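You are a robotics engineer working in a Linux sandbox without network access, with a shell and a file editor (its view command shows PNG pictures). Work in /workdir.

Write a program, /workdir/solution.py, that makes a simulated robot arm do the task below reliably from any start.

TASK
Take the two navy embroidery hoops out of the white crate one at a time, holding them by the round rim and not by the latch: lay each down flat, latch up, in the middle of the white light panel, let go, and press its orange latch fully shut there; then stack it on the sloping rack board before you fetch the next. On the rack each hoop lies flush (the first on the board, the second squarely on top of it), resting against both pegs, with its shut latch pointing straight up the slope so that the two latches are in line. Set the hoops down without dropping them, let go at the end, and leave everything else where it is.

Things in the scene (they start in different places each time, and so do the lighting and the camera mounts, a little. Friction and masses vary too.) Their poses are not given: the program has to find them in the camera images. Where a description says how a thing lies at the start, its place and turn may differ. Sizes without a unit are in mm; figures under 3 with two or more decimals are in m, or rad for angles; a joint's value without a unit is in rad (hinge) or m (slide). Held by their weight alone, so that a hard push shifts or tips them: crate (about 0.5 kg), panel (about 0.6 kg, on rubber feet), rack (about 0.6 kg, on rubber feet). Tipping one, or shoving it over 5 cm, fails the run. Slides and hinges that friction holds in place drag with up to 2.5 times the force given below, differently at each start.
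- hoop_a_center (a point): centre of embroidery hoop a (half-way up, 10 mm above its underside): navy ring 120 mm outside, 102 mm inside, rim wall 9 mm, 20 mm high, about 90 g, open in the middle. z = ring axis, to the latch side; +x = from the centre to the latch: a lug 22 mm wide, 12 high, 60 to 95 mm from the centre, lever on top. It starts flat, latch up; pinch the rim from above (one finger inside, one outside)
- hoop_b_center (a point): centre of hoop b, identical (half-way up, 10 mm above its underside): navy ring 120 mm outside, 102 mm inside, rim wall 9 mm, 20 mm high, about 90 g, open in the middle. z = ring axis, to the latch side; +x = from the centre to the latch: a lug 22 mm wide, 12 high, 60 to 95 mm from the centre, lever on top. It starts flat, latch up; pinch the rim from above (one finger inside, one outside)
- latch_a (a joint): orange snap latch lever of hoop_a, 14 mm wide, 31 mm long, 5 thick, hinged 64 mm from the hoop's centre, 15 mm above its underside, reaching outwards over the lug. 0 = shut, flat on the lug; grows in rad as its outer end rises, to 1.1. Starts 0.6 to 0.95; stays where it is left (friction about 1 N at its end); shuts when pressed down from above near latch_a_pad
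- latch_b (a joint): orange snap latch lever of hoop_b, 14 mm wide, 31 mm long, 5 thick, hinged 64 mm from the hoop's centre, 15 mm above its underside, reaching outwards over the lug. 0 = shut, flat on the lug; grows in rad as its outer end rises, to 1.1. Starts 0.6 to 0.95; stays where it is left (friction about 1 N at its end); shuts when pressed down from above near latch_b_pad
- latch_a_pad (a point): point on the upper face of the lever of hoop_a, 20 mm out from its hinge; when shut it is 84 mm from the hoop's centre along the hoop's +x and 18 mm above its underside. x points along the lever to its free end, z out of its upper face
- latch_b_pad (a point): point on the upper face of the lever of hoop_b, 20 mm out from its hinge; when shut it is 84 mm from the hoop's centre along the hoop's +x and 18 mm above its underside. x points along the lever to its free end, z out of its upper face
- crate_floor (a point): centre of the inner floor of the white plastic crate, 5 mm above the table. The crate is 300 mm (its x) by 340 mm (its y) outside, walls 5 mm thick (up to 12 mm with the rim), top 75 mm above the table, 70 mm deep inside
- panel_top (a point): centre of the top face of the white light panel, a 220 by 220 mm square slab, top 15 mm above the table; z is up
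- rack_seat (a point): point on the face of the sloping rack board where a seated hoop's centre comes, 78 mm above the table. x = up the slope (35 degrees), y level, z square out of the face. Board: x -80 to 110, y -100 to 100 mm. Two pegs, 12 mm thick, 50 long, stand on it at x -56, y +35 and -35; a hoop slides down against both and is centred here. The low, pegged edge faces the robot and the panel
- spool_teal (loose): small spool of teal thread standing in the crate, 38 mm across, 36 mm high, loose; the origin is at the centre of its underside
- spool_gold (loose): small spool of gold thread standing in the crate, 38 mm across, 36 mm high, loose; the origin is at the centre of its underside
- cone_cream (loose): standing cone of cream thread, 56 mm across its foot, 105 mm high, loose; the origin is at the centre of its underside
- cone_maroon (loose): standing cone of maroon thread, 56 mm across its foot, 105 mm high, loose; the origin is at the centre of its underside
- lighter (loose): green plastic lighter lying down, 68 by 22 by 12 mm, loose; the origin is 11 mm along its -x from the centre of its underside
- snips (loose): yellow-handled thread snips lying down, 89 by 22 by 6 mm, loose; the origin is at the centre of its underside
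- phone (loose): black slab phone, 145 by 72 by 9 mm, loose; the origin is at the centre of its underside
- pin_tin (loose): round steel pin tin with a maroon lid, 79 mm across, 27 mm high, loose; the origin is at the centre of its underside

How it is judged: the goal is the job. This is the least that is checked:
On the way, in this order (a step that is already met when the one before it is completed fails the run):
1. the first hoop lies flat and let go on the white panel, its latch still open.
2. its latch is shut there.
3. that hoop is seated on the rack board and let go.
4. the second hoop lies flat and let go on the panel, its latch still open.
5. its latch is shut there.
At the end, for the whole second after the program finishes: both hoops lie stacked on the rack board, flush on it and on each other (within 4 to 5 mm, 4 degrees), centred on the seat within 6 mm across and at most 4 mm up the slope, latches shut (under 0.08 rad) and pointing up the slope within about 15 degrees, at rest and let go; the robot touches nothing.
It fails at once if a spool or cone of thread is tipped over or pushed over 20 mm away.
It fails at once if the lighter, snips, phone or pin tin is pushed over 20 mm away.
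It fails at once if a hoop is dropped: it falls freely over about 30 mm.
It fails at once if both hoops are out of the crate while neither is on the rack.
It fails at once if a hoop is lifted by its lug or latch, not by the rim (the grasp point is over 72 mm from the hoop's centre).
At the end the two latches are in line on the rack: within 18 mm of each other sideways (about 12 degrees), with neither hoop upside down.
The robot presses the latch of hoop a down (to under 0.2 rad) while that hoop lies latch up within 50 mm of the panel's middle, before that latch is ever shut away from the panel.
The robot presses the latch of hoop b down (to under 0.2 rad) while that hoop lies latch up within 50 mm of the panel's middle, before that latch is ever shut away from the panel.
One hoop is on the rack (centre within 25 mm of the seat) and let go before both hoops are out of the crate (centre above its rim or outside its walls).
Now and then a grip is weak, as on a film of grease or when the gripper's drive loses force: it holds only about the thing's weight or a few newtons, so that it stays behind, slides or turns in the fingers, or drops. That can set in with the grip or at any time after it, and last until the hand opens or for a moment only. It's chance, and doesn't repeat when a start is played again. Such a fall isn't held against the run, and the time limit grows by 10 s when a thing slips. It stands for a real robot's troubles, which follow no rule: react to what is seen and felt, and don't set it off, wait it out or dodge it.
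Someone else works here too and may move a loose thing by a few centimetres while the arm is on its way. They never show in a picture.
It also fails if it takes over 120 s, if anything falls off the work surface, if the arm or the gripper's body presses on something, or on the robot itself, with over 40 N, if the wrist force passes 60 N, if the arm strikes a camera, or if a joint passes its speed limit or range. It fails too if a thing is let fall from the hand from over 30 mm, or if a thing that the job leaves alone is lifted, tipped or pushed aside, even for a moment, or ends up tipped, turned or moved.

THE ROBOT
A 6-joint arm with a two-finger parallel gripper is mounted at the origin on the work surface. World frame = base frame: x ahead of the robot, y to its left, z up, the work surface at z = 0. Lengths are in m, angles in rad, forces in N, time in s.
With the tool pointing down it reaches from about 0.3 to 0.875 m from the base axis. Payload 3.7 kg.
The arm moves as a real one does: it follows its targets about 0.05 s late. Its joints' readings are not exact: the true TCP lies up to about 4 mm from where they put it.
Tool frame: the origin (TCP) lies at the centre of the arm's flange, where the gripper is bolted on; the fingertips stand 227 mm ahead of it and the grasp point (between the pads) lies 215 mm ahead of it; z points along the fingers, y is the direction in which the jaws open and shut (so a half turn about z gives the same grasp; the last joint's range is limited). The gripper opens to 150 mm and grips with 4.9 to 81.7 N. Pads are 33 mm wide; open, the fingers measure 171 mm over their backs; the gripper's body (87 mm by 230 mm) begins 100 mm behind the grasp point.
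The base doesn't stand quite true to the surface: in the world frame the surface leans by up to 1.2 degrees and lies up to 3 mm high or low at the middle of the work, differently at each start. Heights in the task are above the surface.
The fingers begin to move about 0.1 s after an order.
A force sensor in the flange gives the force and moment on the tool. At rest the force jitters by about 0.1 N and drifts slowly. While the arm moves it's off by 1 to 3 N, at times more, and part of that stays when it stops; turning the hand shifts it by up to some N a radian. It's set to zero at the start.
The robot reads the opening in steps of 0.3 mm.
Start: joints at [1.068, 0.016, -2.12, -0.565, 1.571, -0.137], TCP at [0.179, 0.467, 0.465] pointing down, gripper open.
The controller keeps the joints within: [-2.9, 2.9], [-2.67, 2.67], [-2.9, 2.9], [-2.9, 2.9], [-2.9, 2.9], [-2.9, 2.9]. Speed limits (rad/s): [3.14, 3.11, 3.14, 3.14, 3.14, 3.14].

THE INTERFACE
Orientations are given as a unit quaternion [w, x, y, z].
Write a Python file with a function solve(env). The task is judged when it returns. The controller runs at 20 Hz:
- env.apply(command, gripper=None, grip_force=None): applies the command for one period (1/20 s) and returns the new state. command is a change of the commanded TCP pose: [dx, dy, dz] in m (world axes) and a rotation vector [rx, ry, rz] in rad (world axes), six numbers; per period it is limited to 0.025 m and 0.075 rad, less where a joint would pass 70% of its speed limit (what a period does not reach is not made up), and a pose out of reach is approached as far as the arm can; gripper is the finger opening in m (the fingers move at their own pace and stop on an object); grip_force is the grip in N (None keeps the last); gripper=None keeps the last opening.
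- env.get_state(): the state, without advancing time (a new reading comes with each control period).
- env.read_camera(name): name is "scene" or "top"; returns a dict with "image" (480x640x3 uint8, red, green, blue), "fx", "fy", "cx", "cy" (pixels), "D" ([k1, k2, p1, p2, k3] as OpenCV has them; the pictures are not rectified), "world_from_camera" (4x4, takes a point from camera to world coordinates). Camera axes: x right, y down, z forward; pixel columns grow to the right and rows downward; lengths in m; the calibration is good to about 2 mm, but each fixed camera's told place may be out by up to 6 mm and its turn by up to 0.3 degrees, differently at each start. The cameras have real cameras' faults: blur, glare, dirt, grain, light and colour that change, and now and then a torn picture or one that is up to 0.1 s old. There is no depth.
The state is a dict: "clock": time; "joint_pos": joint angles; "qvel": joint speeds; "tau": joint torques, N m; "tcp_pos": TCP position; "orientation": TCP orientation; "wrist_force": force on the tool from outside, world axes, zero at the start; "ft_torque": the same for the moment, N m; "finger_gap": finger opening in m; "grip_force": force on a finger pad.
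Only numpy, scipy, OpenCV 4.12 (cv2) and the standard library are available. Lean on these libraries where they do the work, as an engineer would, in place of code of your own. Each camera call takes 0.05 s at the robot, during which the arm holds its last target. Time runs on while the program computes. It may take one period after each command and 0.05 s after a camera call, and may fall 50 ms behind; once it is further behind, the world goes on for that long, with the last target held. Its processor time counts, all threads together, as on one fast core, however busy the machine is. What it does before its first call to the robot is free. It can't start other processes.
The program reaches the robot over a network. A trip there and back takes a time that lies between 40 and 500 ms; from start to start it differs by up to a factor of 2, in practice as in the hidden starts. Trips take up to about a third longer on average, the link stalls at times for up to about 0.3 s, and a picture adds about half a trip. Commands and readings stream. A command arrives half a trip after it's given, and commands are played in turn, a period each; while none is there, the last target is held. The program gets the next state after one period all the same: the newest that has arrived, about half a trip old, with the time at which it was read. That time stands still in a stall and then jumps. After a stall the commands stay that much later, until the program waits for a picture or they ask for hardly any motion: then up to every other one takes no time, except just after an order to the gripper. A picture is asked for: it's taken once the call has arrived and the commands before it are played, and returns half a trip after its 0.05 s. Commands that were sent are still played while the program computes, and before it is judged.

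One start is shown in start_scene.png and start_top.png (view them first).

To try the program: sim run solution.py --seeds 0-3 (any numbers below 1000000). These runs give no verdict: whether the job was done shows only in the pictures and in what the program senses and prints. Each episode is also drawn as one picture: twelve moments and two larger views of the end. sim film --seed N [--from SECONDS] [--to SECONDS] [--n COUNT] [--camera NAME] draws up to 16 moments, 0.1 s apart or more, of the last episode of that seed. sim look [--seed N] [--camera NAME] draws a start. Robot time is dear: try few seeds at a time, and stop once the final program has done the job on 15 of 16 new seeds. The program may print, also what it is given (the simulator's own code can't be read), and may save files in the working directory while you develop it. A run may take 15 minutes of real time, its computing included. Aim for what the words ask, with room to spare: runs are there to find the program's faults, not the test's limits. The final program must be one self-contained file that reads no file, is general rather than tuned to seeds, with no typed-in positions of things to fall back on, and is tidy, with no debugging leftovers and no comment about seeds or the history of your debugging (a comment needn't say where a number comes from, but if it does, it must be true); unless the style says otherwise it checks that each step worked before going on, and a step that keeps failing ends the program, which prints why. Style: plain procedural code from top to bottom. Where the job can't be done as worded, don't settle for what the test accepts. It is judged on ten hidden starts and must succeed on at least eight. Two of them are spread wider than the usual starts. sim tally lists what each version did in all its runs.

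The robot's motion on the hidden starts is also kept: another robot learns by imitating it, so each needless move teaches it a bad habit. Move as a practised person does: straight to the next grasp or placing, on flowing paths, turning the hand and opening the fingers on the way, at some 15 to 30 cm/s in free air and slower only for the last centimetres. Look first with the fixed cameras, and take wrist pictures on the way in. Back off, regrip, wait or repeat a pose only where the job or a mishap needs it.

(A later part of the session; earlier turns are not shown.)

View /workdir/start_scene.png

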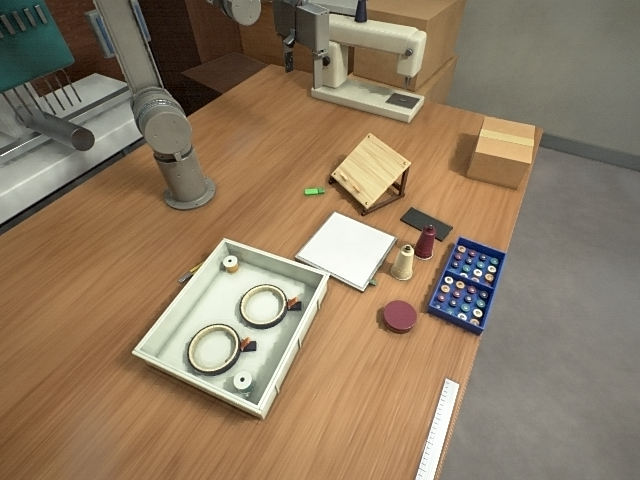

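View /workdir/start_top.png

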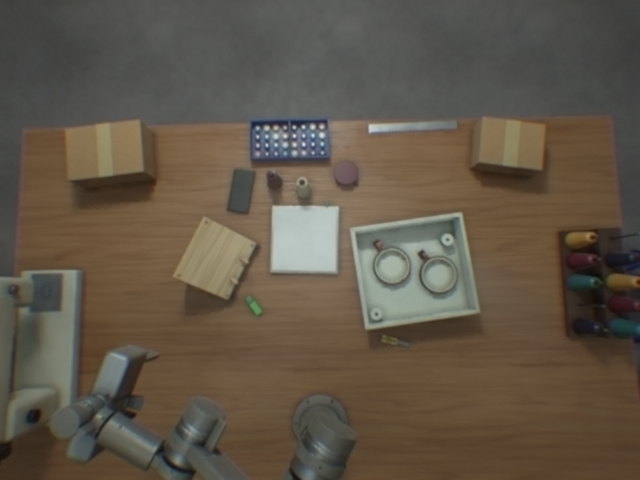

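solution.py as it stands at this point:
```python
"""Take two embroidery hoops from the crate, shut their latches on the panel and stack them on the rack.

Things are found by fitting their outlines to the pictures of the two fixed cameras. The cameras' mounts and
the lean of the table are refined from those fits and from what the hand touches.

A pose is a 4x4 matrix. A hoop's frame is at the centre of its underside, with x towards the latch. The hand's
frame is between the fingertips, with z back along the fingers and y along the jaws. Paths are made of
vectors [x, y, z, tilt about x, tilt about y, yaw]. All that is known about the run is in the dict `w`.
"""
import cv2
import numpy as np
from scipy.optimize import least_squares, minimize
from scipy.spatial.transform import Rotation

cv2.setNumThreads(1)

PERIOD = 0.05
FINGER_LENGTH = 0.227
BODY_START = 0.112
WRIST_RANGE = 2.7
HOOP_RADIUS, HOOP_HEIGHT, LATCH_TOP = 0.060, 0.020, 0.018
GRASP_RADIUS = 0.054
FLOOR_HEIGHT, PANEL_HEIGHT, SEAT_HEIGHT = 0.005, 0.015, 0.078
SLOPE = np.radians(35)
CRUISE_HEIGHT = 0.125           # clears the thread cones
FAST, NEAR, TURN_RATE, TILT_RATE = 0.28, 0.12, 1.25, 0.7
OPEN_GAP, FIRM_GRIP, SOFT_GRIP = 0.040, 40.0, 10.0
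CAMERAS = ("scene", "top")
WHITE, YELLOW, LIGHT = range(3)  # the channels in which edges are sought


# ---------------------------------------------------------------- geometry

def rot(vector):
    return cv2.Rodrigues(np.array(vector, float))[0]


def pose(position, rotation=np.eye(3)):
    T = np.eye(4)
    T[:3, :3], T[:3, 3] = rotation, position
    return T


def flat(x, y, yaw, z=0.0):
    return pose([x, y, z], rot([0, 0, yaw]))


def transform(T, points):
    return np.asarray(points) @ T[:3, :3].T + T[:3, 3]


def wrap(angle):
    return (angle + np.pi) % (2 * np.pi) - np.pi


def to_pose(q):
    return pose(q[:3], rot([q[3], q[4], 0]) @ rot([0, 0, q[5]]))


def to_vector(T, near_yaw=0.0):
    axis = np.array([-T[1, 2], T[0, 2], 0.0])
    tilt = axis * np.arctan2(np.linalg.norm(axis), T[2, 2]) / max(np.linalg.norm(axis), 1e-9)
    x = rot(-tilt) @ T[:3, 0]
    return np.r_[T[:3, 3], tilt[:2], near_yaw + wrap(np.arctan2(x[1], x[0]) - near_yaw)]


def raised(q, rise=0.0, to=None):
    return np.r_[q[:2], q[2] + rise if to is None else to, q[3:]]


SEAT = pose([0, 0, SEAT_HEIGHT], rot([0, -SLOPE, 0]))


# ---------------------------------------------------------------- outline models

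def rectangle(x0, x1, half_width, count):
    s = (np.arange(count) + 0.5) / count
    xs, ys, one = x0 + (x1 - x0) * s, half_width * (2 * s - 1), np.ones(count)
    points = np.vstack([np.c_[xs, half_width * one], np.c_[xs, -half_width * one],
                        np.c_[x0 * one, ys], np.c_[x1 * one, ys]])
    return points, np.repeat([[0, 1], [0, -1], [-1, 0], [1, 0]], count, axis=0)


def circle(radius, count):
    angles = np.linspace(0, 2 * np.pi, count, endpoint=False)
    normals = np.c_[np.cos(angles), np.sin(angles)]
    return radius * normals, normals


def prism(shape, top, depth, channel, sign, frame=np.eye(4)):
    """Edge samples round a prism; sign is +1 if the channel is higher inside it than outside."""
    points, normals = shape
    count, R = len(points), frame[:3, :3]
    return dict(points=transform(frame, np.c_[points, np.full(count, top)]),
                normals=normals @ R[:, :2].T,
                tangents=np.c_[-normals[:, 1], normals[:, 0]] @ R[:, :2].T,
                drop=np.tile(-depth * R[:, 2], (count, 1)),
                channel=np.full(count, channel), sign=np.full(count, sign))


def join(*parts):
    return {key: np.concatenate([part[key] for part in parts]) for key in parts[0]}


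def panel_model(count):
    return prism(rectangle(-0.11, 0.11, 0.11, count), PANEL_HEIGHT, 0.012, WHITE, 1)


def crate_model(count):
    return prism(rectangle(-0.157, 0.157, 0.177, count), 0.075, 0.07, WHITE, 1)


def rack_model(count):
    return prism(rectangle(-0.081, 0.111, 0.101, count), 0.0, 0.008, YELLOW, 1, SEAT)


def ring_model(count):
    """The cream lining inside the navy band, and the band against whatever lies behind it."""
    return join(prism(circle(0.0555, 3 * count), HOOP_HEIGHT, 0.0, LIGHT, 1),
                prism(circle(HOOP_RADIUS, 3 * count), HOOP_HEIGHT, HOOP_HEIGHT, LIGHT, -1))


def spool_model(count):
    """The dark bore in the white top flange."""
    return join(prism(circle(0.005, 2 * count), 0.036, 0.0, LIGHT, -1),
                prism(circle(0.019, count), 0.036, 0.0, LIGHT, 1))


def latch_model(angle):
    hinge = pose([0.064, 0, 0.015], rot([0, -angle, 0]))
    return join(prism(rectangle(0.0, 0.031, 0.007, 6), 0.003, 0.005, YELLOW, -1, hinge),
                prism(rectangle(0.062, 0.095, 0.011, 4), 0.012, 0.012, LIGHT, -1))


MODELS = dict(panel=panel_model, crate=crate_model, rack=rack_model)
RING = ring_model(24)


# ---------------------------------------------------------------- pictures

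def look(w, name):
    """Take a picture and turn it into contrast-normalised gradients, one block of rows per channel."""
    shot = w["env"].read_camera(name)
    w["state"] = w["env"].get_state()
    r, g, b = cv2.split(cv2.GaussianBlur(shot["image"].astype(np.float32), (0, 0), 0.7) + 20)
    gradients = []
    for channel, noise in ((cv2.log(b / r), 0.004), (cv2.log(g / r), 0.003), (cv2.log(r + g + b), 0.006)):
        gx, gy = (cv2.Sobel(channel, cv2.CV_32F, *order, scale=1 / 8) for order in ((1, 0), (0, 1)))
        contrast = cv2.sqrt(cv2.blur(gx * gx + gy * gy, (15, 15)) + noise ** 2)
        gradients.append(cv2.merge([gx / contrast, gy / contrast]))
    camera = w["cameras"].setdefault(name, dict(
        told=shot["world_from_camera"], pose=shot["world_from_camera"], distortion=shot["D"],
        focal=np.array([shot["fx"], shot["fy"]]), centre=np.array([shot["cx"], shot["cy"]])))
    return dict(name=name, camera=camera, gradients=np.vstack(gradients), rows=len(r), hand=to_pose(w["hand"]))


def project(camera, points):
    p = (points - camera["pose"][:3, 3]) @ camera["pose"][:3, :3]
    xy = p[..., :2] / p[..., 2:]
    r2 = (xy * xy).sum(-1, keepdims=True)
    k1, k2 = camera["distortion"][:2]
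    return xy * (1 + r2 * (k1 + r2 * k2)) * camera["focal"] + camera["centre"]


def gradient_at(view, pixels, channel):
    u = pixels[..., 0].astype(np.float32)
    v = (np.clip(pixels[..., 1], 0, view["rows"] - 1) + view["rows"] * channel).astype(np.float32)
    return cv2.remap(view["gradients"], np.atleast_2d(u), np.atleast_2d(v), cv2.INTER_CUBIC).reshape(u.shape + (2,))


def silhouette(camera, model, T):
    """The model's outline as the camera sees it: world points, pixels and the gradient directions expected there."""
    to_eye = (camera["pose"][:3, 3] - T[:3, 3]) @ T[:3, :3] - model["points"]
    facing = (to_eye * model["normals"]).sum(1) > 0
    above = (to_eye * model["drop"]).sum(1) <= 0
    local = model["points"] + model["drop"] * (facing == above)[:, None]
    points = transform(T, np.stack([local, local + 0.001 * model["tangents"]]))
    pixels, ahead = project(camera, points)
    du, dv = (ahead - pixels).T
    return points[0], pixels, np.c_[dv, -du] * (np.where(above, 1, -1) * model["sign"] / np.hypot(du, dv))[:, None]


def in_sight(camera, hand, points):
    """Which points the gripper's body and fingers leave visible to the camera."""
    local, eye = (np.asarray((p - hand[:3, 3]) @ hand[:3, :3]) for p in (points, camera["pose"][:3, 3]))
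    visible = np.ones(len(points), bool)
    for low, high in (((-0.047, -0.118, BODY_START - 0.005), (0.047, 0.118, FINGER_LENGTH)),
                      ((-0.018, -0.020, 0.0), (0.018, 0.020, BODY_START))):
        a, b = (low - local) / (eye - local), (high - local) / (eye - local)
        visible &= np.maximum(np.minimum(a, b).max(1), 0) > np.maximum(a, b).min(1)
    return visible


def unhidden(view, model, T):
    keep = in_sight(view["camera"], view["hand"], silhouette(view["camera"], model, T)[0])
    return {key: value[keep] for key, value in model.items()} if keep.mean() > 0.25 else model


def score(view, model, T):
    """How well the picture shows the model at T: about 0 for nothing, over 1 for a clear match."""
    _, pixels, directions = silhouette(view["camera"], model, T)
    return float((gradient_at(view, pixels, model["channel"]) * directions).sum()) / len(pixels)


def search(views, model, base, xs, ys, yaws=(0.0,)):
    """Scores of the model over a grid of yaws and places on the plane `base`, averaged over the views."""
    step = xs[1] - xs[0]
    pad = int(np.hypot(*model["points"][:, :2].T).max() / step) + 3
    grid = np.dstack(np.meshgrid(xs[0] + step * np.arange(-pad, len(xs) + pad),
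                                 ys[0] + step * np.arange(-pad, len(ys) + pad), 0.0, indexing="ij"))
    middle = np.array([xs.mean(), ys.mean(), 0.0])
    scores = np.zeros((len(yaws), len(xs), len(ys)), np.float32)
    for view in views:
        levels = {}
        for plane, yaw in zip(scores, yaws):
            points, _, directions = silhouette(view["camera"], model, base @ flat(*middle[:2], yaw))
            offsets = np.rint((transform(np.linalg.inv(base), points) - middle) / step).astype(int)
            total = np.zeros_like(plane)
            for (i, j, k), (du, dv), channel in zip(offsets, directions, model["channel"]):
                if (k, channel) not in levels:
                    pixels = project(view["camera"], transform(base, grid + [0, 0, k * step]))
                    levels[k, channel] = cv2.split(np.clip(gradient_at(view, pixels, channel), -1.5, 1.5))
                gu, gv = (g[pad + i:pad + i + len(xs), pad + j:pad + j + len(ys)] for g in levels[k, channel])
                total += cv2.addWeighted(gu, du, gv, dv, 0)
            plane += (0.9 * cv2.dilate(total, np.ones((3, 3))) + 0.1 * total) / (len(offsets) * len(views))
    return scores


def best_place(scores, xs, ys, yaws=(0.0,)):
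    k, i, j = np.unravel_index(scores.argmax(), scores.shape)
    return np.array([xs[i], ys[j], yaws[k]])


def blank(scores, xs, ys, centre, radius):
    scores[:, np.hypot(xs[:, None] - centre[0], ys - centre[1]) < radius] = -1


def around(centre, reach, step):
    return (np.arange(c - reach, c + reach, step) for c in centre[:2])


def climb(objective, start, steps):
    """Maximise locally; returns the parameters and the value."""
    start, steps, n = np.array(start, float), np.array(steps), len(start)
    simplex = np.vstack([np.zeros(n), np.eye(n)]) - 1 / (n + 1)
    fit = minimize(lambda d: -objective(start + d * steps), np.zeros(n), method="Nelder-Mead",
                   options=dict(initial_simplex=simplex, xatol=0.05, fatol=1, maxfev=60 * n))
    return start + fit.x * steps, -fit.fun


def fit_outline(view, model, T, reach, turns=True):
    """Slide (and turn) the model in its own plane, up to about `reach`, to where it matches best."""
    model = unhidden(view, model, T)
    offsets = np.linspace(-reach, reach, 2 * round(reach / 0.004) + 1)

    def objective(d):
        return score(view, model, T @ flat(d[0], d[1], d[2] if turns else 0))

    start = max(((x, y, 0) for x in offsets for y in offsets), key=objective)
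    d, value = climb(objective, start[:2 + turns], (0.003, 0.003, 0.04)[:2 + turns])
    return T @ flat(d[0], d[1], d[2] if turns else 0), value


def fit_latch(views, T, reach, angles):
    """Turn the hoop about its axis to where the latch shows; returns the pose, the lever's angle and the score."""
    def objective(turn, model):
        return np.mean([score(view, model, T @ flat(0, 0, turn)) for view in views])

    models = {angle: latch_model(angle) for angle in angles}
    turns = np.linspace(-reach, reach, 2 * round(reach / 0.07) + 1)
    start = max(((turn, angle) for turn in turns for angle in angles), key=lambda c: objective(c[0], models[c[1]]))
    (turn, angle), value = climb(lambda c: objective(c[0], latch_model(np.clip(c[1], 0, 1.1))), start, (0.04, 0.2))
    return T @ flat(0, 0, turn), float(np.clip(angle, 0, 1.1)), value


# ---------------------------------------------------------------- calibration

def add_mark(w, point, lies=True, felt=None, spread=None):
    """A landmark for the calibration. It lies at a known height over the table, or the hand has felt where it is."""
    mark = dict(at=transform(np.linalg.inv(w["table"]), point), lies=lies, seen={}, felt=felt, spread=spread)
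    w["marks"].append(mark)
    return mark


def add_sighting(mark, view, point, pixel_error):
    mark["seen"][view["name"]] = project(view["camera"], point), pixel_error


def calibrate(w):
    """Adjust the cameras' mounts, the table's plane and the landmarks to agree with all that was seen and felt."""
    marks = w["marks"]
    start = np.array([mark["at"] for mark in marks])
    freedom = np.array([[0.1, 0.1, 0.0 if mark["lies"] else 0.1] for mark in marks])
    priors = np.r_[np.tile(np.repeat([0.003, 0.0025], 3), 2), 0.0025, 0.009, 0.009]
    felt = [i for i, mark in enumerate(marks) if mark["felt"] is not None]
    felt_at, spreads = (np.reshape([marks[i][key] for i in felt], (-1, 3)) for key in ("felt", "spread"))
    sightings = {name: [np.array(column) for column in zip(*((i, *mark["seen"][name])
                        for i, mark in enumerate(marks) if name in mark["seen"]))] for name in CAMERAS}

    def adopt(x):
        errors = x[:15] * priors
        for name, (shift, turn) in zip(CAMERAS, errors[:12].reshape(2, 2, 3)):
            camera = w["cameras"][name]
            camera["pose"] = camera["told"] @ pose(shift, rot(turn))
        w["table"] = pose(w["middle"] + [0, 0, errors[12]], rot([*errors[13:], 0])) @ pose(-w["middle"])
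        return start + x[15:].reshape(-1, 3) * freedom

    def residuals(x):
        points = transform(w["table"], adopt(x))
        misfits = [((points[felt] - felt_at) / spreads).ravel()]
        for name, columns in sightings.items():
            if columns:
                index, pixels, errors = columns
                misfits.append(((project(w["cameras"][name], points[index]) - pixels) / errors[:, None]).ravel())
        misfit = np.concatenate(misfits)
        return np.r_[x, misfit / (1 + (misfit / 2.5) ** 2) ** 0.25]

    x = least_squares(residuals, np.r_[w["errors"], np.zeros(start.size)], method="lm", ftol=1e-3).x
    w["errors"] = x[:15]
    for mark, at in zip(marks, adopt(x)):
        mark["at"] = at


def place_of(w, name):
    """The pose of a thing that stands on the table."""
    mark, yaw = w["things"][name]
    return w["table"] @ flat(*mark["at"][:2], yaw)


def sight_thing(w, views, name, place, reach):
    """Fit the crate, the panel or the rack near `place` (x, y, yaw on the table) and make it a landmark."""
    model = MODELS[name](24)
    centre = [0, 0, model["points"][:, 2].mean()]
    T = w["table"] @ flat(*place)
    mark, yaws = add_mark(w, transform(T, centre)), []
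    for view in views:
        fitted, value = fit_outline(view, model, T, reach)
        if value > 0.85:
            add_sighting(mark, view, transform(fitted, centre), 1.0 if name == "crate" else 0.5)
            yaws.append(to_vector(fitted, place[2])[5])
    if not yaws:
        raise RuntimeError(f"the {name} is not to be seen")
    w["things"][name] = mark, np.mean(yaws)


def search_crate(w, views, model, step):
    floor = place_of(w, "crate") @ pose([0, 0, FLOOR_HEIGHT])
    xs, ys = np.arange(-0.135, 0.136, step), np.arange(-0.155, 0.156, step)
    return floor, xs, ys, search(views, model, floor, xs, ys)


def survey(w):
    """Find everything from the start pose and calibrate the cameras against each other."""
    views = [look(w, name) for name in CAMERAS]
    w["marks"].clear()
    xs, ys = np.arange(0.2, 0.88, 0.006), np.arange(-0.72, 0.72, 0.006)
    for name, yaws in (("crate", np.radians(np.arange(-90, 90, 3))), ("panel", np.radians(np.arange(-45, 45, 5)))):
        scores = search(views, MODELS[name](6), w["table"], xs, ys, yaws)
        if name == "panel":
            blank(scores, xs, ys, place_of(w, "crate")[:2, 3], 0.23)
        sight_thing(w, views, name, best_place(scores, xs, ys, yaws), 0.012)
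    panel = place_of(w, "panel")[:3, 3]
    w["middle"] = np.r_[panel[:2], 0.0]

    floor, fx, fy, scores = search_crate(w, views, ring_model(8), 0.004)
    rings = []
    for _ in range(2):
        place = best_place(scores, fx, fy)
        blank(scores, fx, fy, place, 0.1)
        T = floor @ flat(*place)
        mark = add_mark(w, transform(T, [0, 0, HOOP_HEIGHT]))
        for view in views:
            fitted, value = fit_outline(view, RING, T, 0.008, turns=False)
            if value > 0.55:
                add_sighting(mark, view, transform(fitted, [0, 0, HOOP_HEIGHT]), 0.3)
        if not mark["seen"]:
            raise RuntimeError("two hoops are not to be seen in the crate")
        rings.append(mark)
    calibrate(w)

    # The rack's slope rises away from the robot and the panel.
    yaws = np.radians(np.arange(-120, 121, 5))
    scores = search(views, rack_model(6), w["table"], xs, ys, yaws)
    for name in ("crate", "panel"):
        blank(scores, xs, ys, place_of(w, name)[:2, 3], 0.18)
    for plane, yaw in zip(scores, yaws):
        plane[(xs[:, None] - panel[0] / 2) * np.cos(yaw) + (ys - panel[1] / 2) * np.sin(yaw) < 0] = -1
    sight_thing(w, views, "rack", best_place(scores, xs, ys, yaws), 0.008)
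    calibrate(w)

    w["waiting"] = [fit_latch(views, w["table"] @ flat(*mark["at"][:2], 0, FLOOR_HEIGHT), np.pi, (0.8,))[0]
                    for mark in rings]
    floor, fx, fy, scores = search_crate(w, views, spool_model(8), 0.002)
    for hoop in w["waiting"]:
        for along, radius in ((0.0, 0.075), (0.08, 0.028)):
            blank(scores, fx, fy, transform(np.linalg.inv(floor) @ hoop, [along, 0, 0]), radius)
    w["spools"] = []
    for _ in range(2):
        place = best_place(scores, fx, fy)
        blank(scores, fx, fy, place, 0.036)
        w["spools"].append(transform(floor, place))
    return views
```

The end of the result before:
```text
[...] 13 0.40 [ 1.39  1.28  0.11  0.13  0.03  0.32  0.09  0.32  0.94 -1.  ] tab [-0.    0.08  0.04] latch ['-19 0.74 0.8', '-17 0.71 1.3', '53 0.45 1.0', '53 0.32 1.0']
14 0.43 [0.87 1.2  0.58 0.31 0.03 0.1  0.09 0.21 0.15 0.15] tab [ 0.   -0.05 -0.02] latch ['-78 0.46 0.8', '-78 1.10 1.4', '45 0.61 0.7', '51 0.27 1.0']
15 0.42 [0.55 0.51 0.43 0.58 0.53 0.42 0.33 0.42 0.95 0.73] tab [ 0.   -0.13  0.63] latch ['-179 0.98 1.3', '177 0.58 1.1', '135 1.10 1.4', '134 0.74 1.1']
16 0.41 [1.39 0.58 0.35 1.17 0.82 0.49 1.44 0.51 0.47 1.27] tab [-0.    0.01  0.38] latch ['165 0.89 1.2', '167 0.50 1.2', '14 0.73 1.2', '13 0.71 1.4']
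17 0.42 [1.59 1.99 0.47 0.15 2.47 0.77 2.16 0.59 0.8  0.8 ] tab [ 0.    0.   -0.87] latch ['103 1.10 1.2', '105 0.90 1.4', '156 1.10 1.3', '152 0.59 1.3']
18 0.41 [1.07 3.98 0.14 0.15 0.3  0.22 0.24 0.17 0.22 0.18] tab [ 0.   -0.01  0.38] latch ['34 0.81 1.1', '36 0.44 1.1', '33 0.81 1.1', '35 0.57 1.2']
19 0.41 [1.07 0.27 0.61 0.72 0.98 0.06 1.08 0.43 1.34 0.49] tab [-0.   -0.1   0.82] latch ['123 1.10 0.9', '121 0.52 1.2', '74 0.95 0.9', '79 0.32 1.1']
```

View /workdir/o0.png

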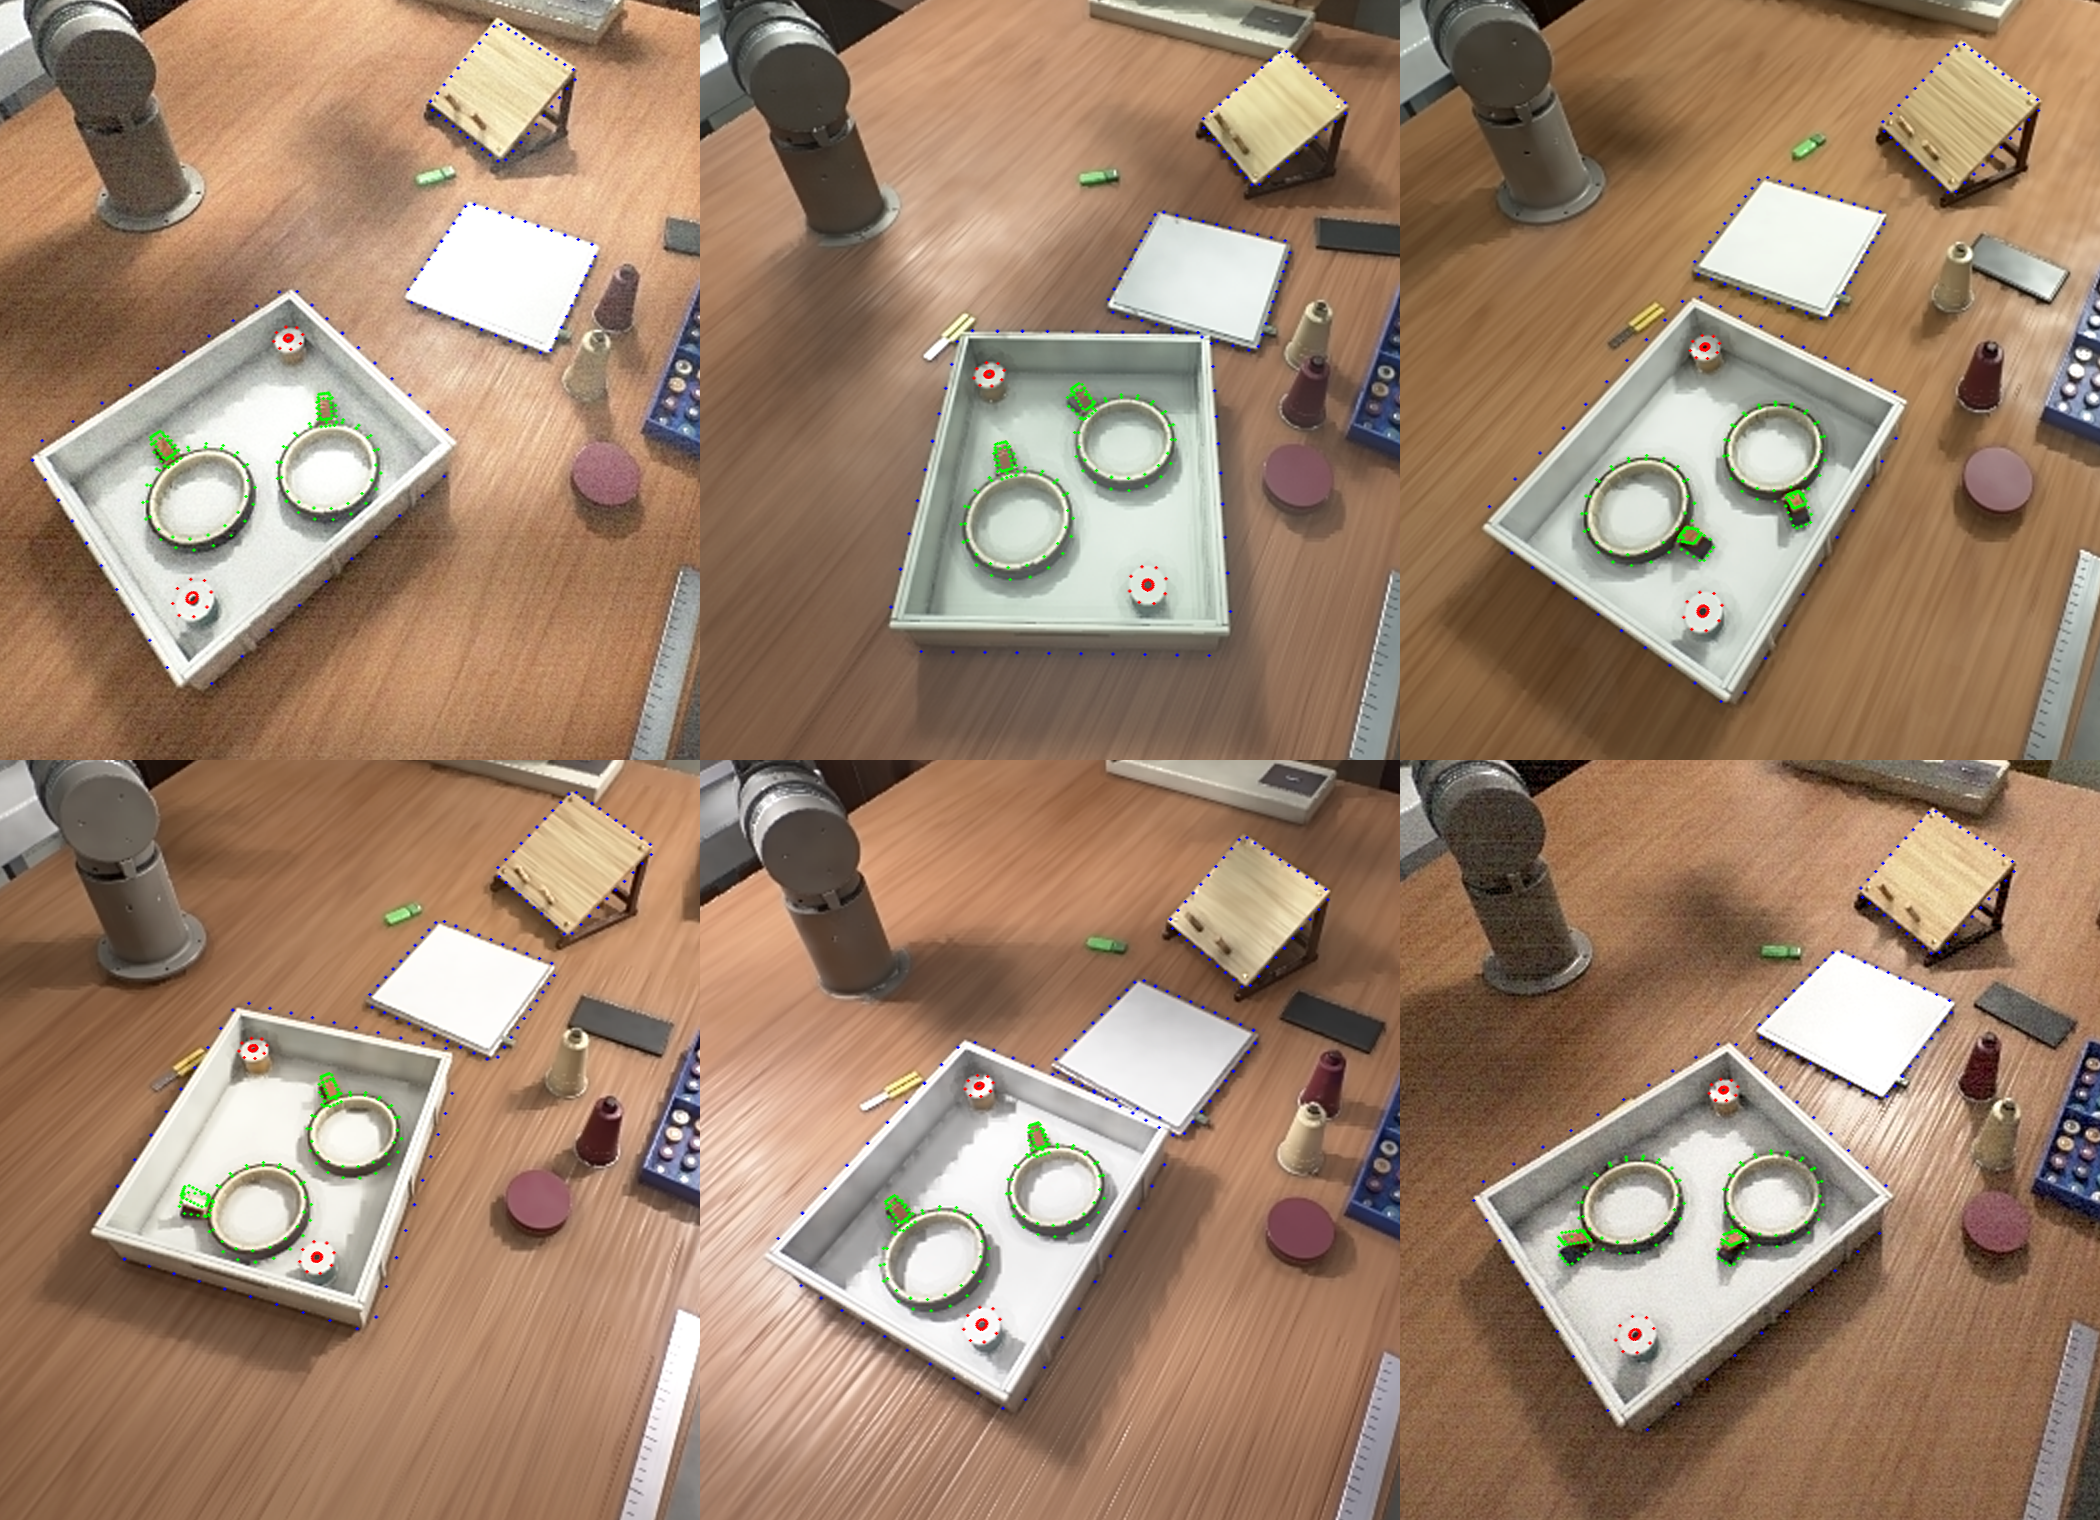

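```bash
cd /workdir; python3 - <<'E'
s=open('solution.py').read()
s=s.replace('''    x = least_squares(residuals, np.r_[w["errors"], np.zeros(start.size)], method="lm", ftol=1e-3).x
''','''    x = least_squares(residuals, np.zeros(15 + start.size), lambda x: approx_fprime(x, residuals, 1e-5),
                      method="lm", ftol=1e-3).x
''').replace("import least_squares","import approx_fprime, least_squares")
s=s.replace('''    return prism(rectangle(-0.157, 0.157, 0.177, count), 0.075, 0.07, WHITE, 1)''','''    model = prism(rectangle(-0.157, 0.157, 0.177, count), 0.075, 0.075, WHITE, 1)
    return dict(model, drop=model["drop"] - 0.007 * model["normals"])  # the walls stand inside the rim''')
open('solution.py','w').write(s)
t=open('t3.py').read()
t=t.replace("    f=2;","""    for h,l in zip(w['waiting'],la[::2]):
        c=S.project(V[0]['camera'],S.transform(h,[.078,0,.02])).astype(int); f=9
        big=cv2.resize(d['scene']['image'][c[1]-15:c[1]+15,c[0]-15:c[0]+15,::-1],None,fx=f,fy=f,interpolation=cv2.INTER_CUBIC)
        m=S.latch_model(l[1])
        for u,ch in zip(S.silhouette(V[0]['camera'],m,l[0])[1],m['channel']): cv2.circle(big,tuple(np.int32((u-c+15.5)*f)),2,(0,255,0) if ch==1 else (255,0,0),-1)
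        lt.append(big)
    f=2;""").replace("tiles=[]","tiles=[];lt=[]")+"\ncv2.imwrite('z1.png',np.vstack([np.hstack(lt[i:i+6]) for i in range(0,30,6)]))\n"
open('t3.py','w').write(t)
E
OMP_NUM_THREADS=1 python3 t3.py
```

View /workdir/z1.png

```text
0 0.50 [1.68 2.34 0.25 0.35 0.48 0.33 0.28 0.2  0.79 1.16] tab [-0.    0.37  1.08] latch ['161 1.10 1.1', '159 0.57 1.3', '127 1.10 1.3', '126 0.51 1.3']
1 0.49 [1.37 1.9  0.41 0.45 0.24 0.22 0.28 0.27 0.49 0.15] tab [-0.   -0.17  1.24] latch ['135 1.10 1.3', '134 0.48 1.4', '163 1.02 1.4', '161 0.64 1.3']
2 0.45 [0.85 0.74 0.11 0.05 0.08 0.36 0.43 0.08 1.73 0.1 ] tab [-0.    0.19  1.06] latch ['-3 0.54 1.0', '1 0.74 1.0', '-43 0.56 0.9', '-39 0.84 1.2']
3 0.44 [1.39 1.49 0.65 0.63 0.2  0.19 0.17 0.2  0.52 0.32] tab [ 0.   -0.03  0.58] latch ['-145 0.27 0.6', '-156 0.57 1.0', '152 1.10 0.9', '148 0.63 1.2']
4 0.46 [1.13 1.66 0.4  0.42 0.03 0.05 0.07 0.09 0.23 0.21] tab [0.   0.24 0.32] latch ['163 1.06 1.0', '163 0.30 1.3', '142 1.06 1.2', '141 0.46 1.4']
5 0.45 [2.63 2.38 0.57 0.45 1.72 0.73 0.39 0.45 2.21 0.37] tab [ 0.   -0.03  1.94] latch ['-102 0.81 0.8', '-109 1.01 1.3', '-95 0.38 0.6', '-98 0.75 1.2']
6 0.45 [0.35 0.55 0.48 0.54 0.07 0.11 0.08 0.11 0.27 0.24] tab [-0.    0.15  0.12] latch ['41 0.63 1.0', '44 0.48 1.1', '20 0.43 1.0', '25 0.39 1.0']
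7 0.45 [0.88 1.51 0.1  0.24 0.3  0.42 0.53 0.35 0.99 0.65] tab [-0.    0.18  0.98] latch ['79 0.75 1.1', '80 0.33 1.3', '114 1.10 1.0', '114 0.42 1.0']
8 0.47 [0.48 0.73 0.15 0.13 0.1  0.13 0.08 0.12 0.2  0.13] tab [ 0.   -0.2   0.07] latch ['74 0.97 1.0', '80 0.40 1.1', '164 1.10 0.7', '160 0.53 1.0']
9 0.45 [0.68 1.01 0.22 0.16 0.09 0.15 0.09 0.12 0.13 0.19] tab [ 0.    0.21 -0.  ] latch ['48 0.78 1.1', '51 0.44 1.2', '19 0.34 0.9', '22 0.67 1.1']
10 0.45 [0.8  0.49 0.33 0.35 0.18 0.28 0.23 0.18 1.32 0.15] tab [0.   0.14 1.04] latch ['34 0.59 0.9', '36 0.31 1.2', '140 1.10 1.2', '138 0.37 1.5']
11 0.43 [ 0.86  1.74  0.32  0.42  0.05  0.08  0.01 -1.    0.19  0.15] tab [-0.   -0.08 -0.22] latch ['-138 0.75 1.3', '-139 0.85 1.2', '-32 0.80 0.6', '-31 1.02 1.0']
12 0.45 [1.79 2.18 0.36 0.32 0.08 0.1  0.07 0.12 0.5  0.25] tab [ 0.   -0.25 -0.29] latch ['140 1.00 1.0', '139 0.23 1.1', '24 0.60 1.0', '25 0.69 1.3']
13 0.43 [ 0.22  0.32  0.03  0.02  0.11  0.07  0.04  0.05  0.03 -1.  ] tab [ 0.    0.07 -0.13] latch ['-19 0.74 0.8', '-17 0.76 1.2', '53 0.43 1.0', '54 0.37 1.1']
14 0.45 [0.83 1.59 0.44 0.36 0.06 0.1  0.1  0.13 0.2  0.16] tab [0.   0.04 0.02] latch ['-78 0.45 0.8', '-78 1.10 1.4', '45 0.61 0.7', '50 0.26 1.0']
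15 0.46 [0.92 1.38 0.33 0.21 0.4  0.25 0.32 0.64 0.76 0.32] tab [ 0.   -0.09  1.54] latch ['135 1.06 1.3', '135 0.72 1.1', '-179 0.99 1.3', '177 0.53 1.1']
16 0.48 [0.86 1.32 0.34 0.25 0.11 0.13 0.15 0.23 0.28 0.15] tab [-0.    0.   -0.45] latch ['167 0.92 1.2', '165 0.47 1.2', '12 0.75 1.2', '14 0.72 1.3']
17 0.48 [0.5  0.75 0.1  0.08 0.24 0.38 0.11 0.13 2.49 0.44] tab [-0.   -0.03  2.15] latch ['105 0.97 1.5', '106 0.93 1.3', '155 1.10 1.4', '153 0.58 1.2']
18 0.46 [0.85 1.6  0.18 0.16 0.15 0.17 0.17 0.18 0.15 0.18] tab [-0.    0.    0.53] latch ['34 0.82 1.1', '36 0.49 1.1', '33 0.81 1.1', '35 0.55 1.2']
19 0.45 [1.64 1.69 0.54 0.34 0.4  0.26 0.72 0.38 0.63 0.24] tab [0.   0.11 1.02] latch ['122 1.10 0.9', '121 0.47 1.2', '75 0.94 0.9', '80 0.34 1.1']
```

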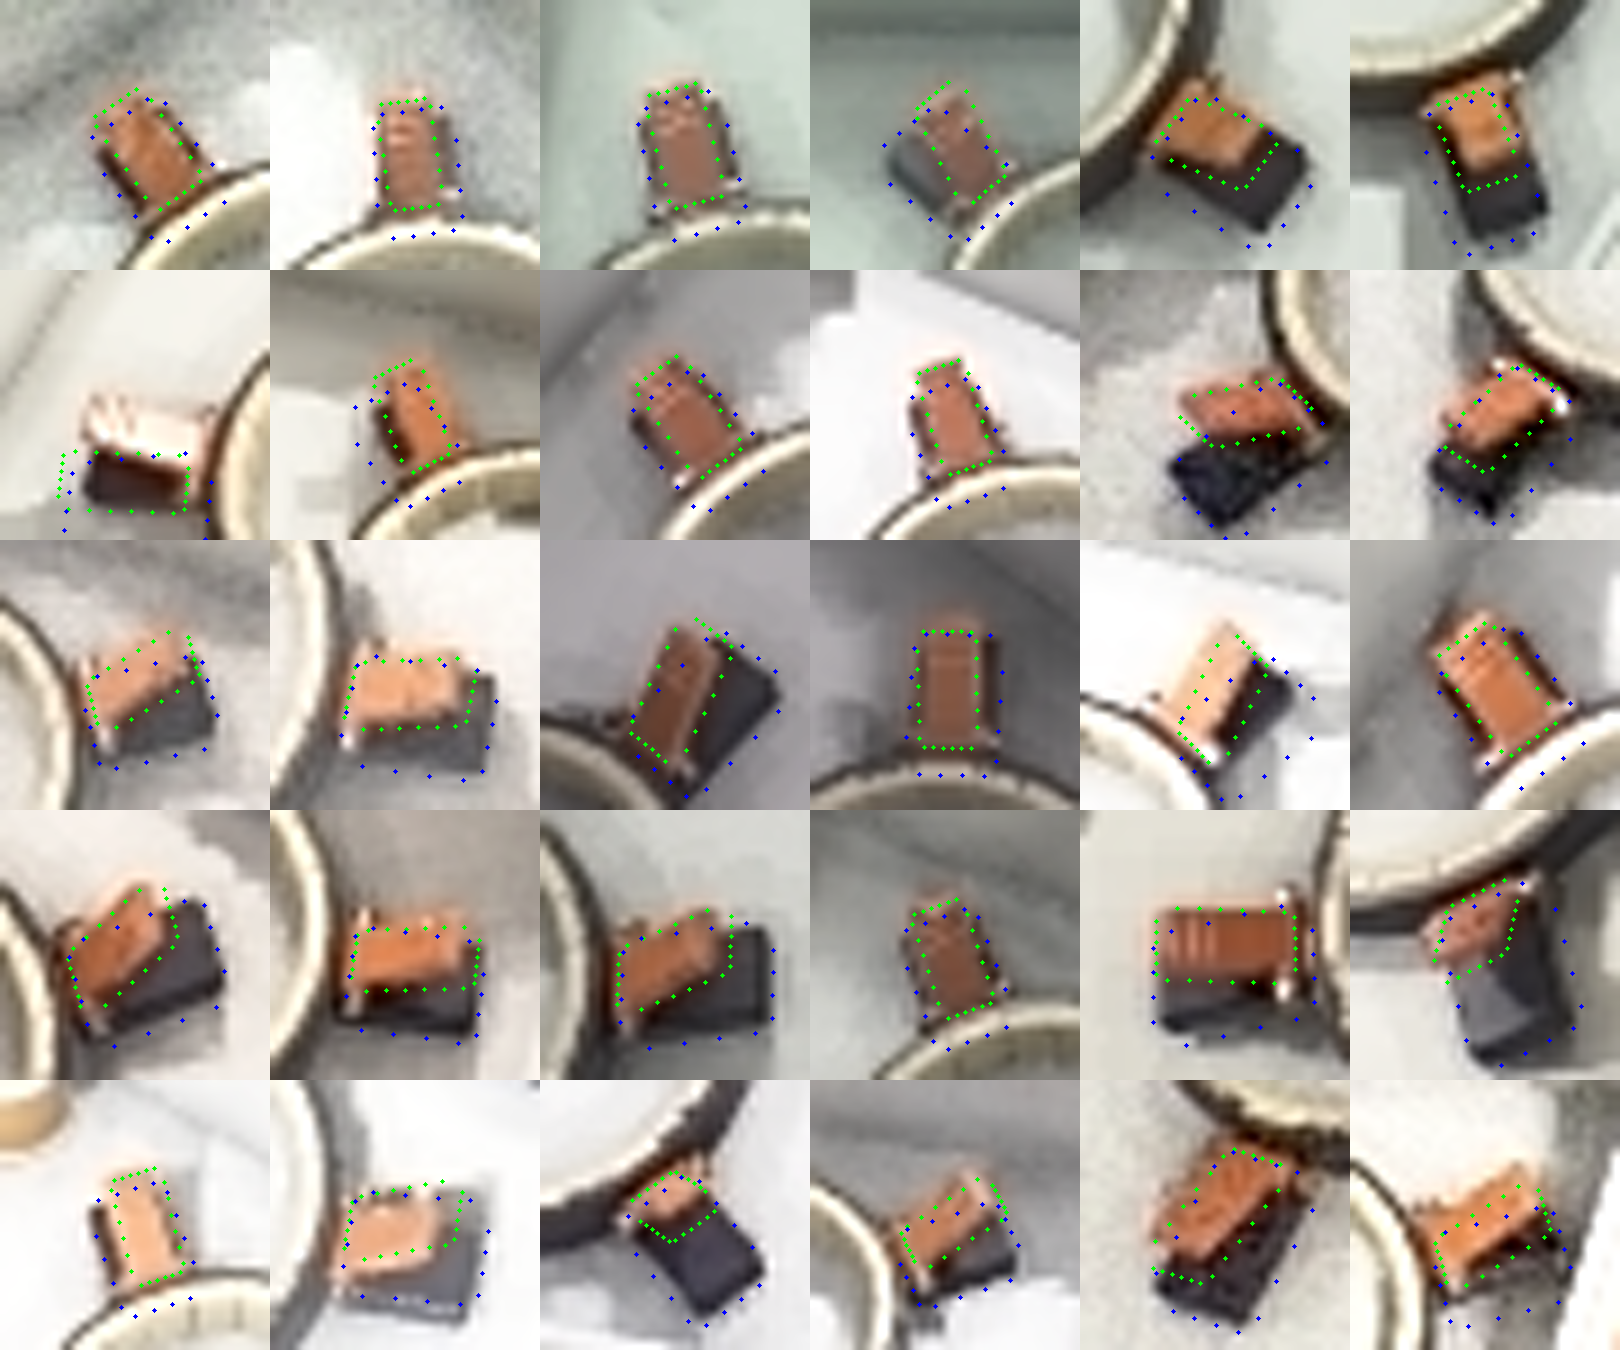

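```bash
cd /workdir; python3 - <<'E'
s=open('solution.py').read()
s=s.replace('''        points = transform(w["table"], adopt(x))
''','''        on_table = adopt(x)
        points = transform(w["table"], on_table)
''')
s=s.replace("WHITE, YELLOW, LIGHT = range(3)","WHITE, YELLOW, ORANGE, LIGHT = range(4)")
s=s.replace('''    for channel, noise in ((cv2.log(b / r), 0.004), (cv2.log(g / r), 0.003), (cv2.log(r + g + b), 0.006)):''','''    for channel, noise in ((cv2.log(b / r), 0.004), (cv2.log(g / r), 0.003), (r - g, 0.5), (r + g + b, 2.0)):''')
s=s.replace("0.003, 0.005, YELLOW, -1, hinge","0.003, 0.005, ORANGE, 1, hinge")
s=s.replace("prism(rectangle(0.062, 0.095, 0.011, 4), 0.012, 0.012, LIGHT, -1))","prism(rectangle(0.066, 0.095, 0.011, 4), 0.012, 0.012, LIGHT, -1))")
open('solution.py','w').write(s)
t=open('t3.py').read().replace("ch==1","ch==2")
t=t.replace("    la=[","    RES.append([S.project(w['cameras'][n],S.transform(w['table'],m['at']))-m['seen'][n][0] if n in m['seen'] else [np.nan]*2 for m in w['marks'] for n in S.CAMERAS]); ERR.append(w['errors'])\n    la=[").replace("tiles=[];","RES=[];ERR=[];tiles=[];")+"print(np.nanmean(RES,0).T);print(np.nanstd(RES,0).T);print(np.mean(ERR,0));print(np.std(ERR,0))\n"
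open('t3.py','w').write(t)
E
OMP_NUM_THREADS=1 python3 t3.py
```

View /workdir/z1.png

```text
0 0.52 [1.19 2.33 0.34 0.37 0.04 0.06 0.06 0.09 0.68 0.31] tab [1.78 0.81 0.29] latch ['161 0.96 1.4', '161 0.64 1.1', '127 0.89 1.5', '126 0.74 1.2']
1 0.48 [1.62 1.93 0.44 0.47 0.02 0.03 0.22 0.27 0.14 0.13] tab [-0.78  0.4   0.08] latch ['135 0.78 1.5', '135 0.59 1.2', '162 0.94 1.5', '162 0.79 1.1']
2 0.45 [0.48 0.71 0.04 0.04 0.14 0.21 0.12 0.16 0.4  0.26] tab [ 0.81  0.69 -0.09] latch ['-1 0.66 1.4', '-2 0.71 1.1', '-41 0.68 1.4', '-40 0.76 1.1']
3 0.49 [1.2  1.49 0.69 0.66 0.1  0.14 0.18 0.22 0.32 0.3 ] tab [-0.05  0.23 -0.08] latch ['-144 0.79 0.8', '-155 0.62 1.0', '149 1.10 1.2', '148 0.81 1.1']
4 0.47 [1.13 1.67 0.38 0.4  0.05 0.07 0.1  0.13 0.24 0.22] tab [1.05 0.25 0.01] latch ['163 0.83 1.2', '163 0.55 1.1', '142 0.94 1.4', '141 0.54 1.3']
5 0.45 [1.37 2.58 0.23 0.18 0.1  0.11 0.08 0.11 0.46 0.34] tab [ 0.39  1.17 -0.09] latch ['-107 0.91 1.5', '-107 0.88 1.2', '-97 0.58 1.4', '-97 0.69 1.1']
6 0.45 [0.38 0.56 0.45 0.52 0.07 0.1  0.06 0.1  0.28 0.22] tab [0.69 0.15 0.13] latch ['42 0.80 1.3', '43 0.77 1.2', '20 0.60 1.4', '20 0.78 1.1']
7 0.48 [0.86 1.29 0.16 0.19 0.07 0.1  0.22 0.38 0.4  0.33] tab [ 0.75  0.55 -0.17] latch ['79 0.82 1.3', '79 0.93 1.2', '113 0.87 1.3', '113 0.82 1.0']
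8 0.46 [0.52 0.8  0.14 0.13 0.1  0.13 0.08 0.15 0.21 0.14] tab [-0.92 -0.1  -0.  ] latch ['79 0.79 1.1', '80 0.81 1.1', '164 0.92 1.3', '165 0.80 1.0']
9 0.48 [0.65 1.05 0.22 0.17 0.07 0.13 0.1  0.14 0.19 0.18] tab [0.9  0.12 0.1 ] latch ['49 0.88 1.4', '49 0.97 1.3', '19 0.63 1.4', '20 0.77 1.1']
10 0.44 [0.32 0.53 0.26 0.26 0.03 0.05 0.08 0.1  0.25 0.22] tab [0.58 0.56 0.01] latch ['34 0.69 1.5', '34 0.83 1.2', '140 0.92 1.4', '139 0.75 1.1']
11 0.45 [ 0.78  1.7   0.35  0.45  0.04  0.07  0.   -1.    0.14  0.12] tab [-0.29 -0.16 -0.04] latch ['-139 0.68 1.3', '-139 0.81 1.2', '-33 0.92 1.4', '-32 1.08 1.1']
12 0.41 [1.83 2.3  0.34 0.29 0.08 0.11 0.09 0.15 0.47 0.26] tab [-1.15 -0.3  -0.15] latch ['140 0.90 1.4', '140 0.75 1.2', '20 0.77 1.3', '21 0.87 1.2']
13 0.39 [ 0.26  0.34  0.06  0.05  0.03  0.04  0.04  0.05  0.   -1.  ] tab [ 0.3  -0.02  0.  ] latch ['-18 0.89 1.6', '-18 0.97 1.2', '53 0.69 1.2', '53 0.51 1.1']
14 0.40 [0.87 1.64 0.43 0.35 0.06 0.1  0.1  0.15 0.22 0.17] tab [0.18 0.   0.01] latch ['-78 0.64 1.4', '-78 0.94 1.3', '50 0.54 1.0', '49 0.64 0.9']
15 0.41 [0.7  1.45 0.28 0.26 0.12 0.2  0.14 0.22 0.2  0.19] tab [-0.62  0.66  0.09] latch ['136 0.97 1.6', '136 0.96 1.2', '-179 0.80 1.4', '-178 0.73 1.2']
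16 0.40 [0.91 1.44 0.27 0.2  0.05 0.06 0.13 0.21 0.21 0.12] tab [ 0.04 -0.22  0.07] latch ['166 0.82 1.5', '167 0.81 1.2', '11 0.83 1.4', '11 0.88 1.2']
17 0.43 [0.42 0.59 0.05 0.04 0.05 0.06 0.06 0.07 0.35 0.21] tab [-0.48  1.08 -0.01] latch ['106 0.81 1.6', '106 0.63 1.2', '155 0.98 1.6', '154 0.76 1.1']
18 0.44 [0.91 1.57 0.13 0.13 0.06 0.09 0.13 0.18 0.13 0.13] tab [-0.    0.25 -0.02] latch ['35 0.85 1.4', '34 0.83 1.2', '34 0.86 1.5', '34 0.74 1.2']
19 0.44 [0.94 1.72 0.4  0.29 0.07 0.09 0.07 0.07 0.17 0.15] tab [ 0.56  0.48 -0.14] latch ['122 0.92 1.4', '122 0.80 1.2', '80 0.78 1.2', '80 0.85 1.1']
[[ 0.31  0.91 -0.16 -0.17 -0.01 -0.01  0.01  0.01  0.07 -0.02]
 [-0.4   0.06  0.14 -0.11 -0.01 -0.01 -0.01  0.02  0.09  0.09]]
[[0.48 1.02 0.2  0.1  0.06 0.07 0.09 0.11 0.16 0.12]
 [0.67 0.65 0.13 0.22 0.04 0.08 0.07 0.13 0.24 0.16]]
[ 0.02  0.13  0.19 -0.28 -0.01  0.15  0.03 -0.01 -0.14  0.04 -0.   -0.09  0.07  0.65  0.  ]
[0.42 0.47 0.39 0.5  0.31 0.25 0.36 0.41 0.26 0.48 0.44 0.27 0.29 0.8  0.21]
```

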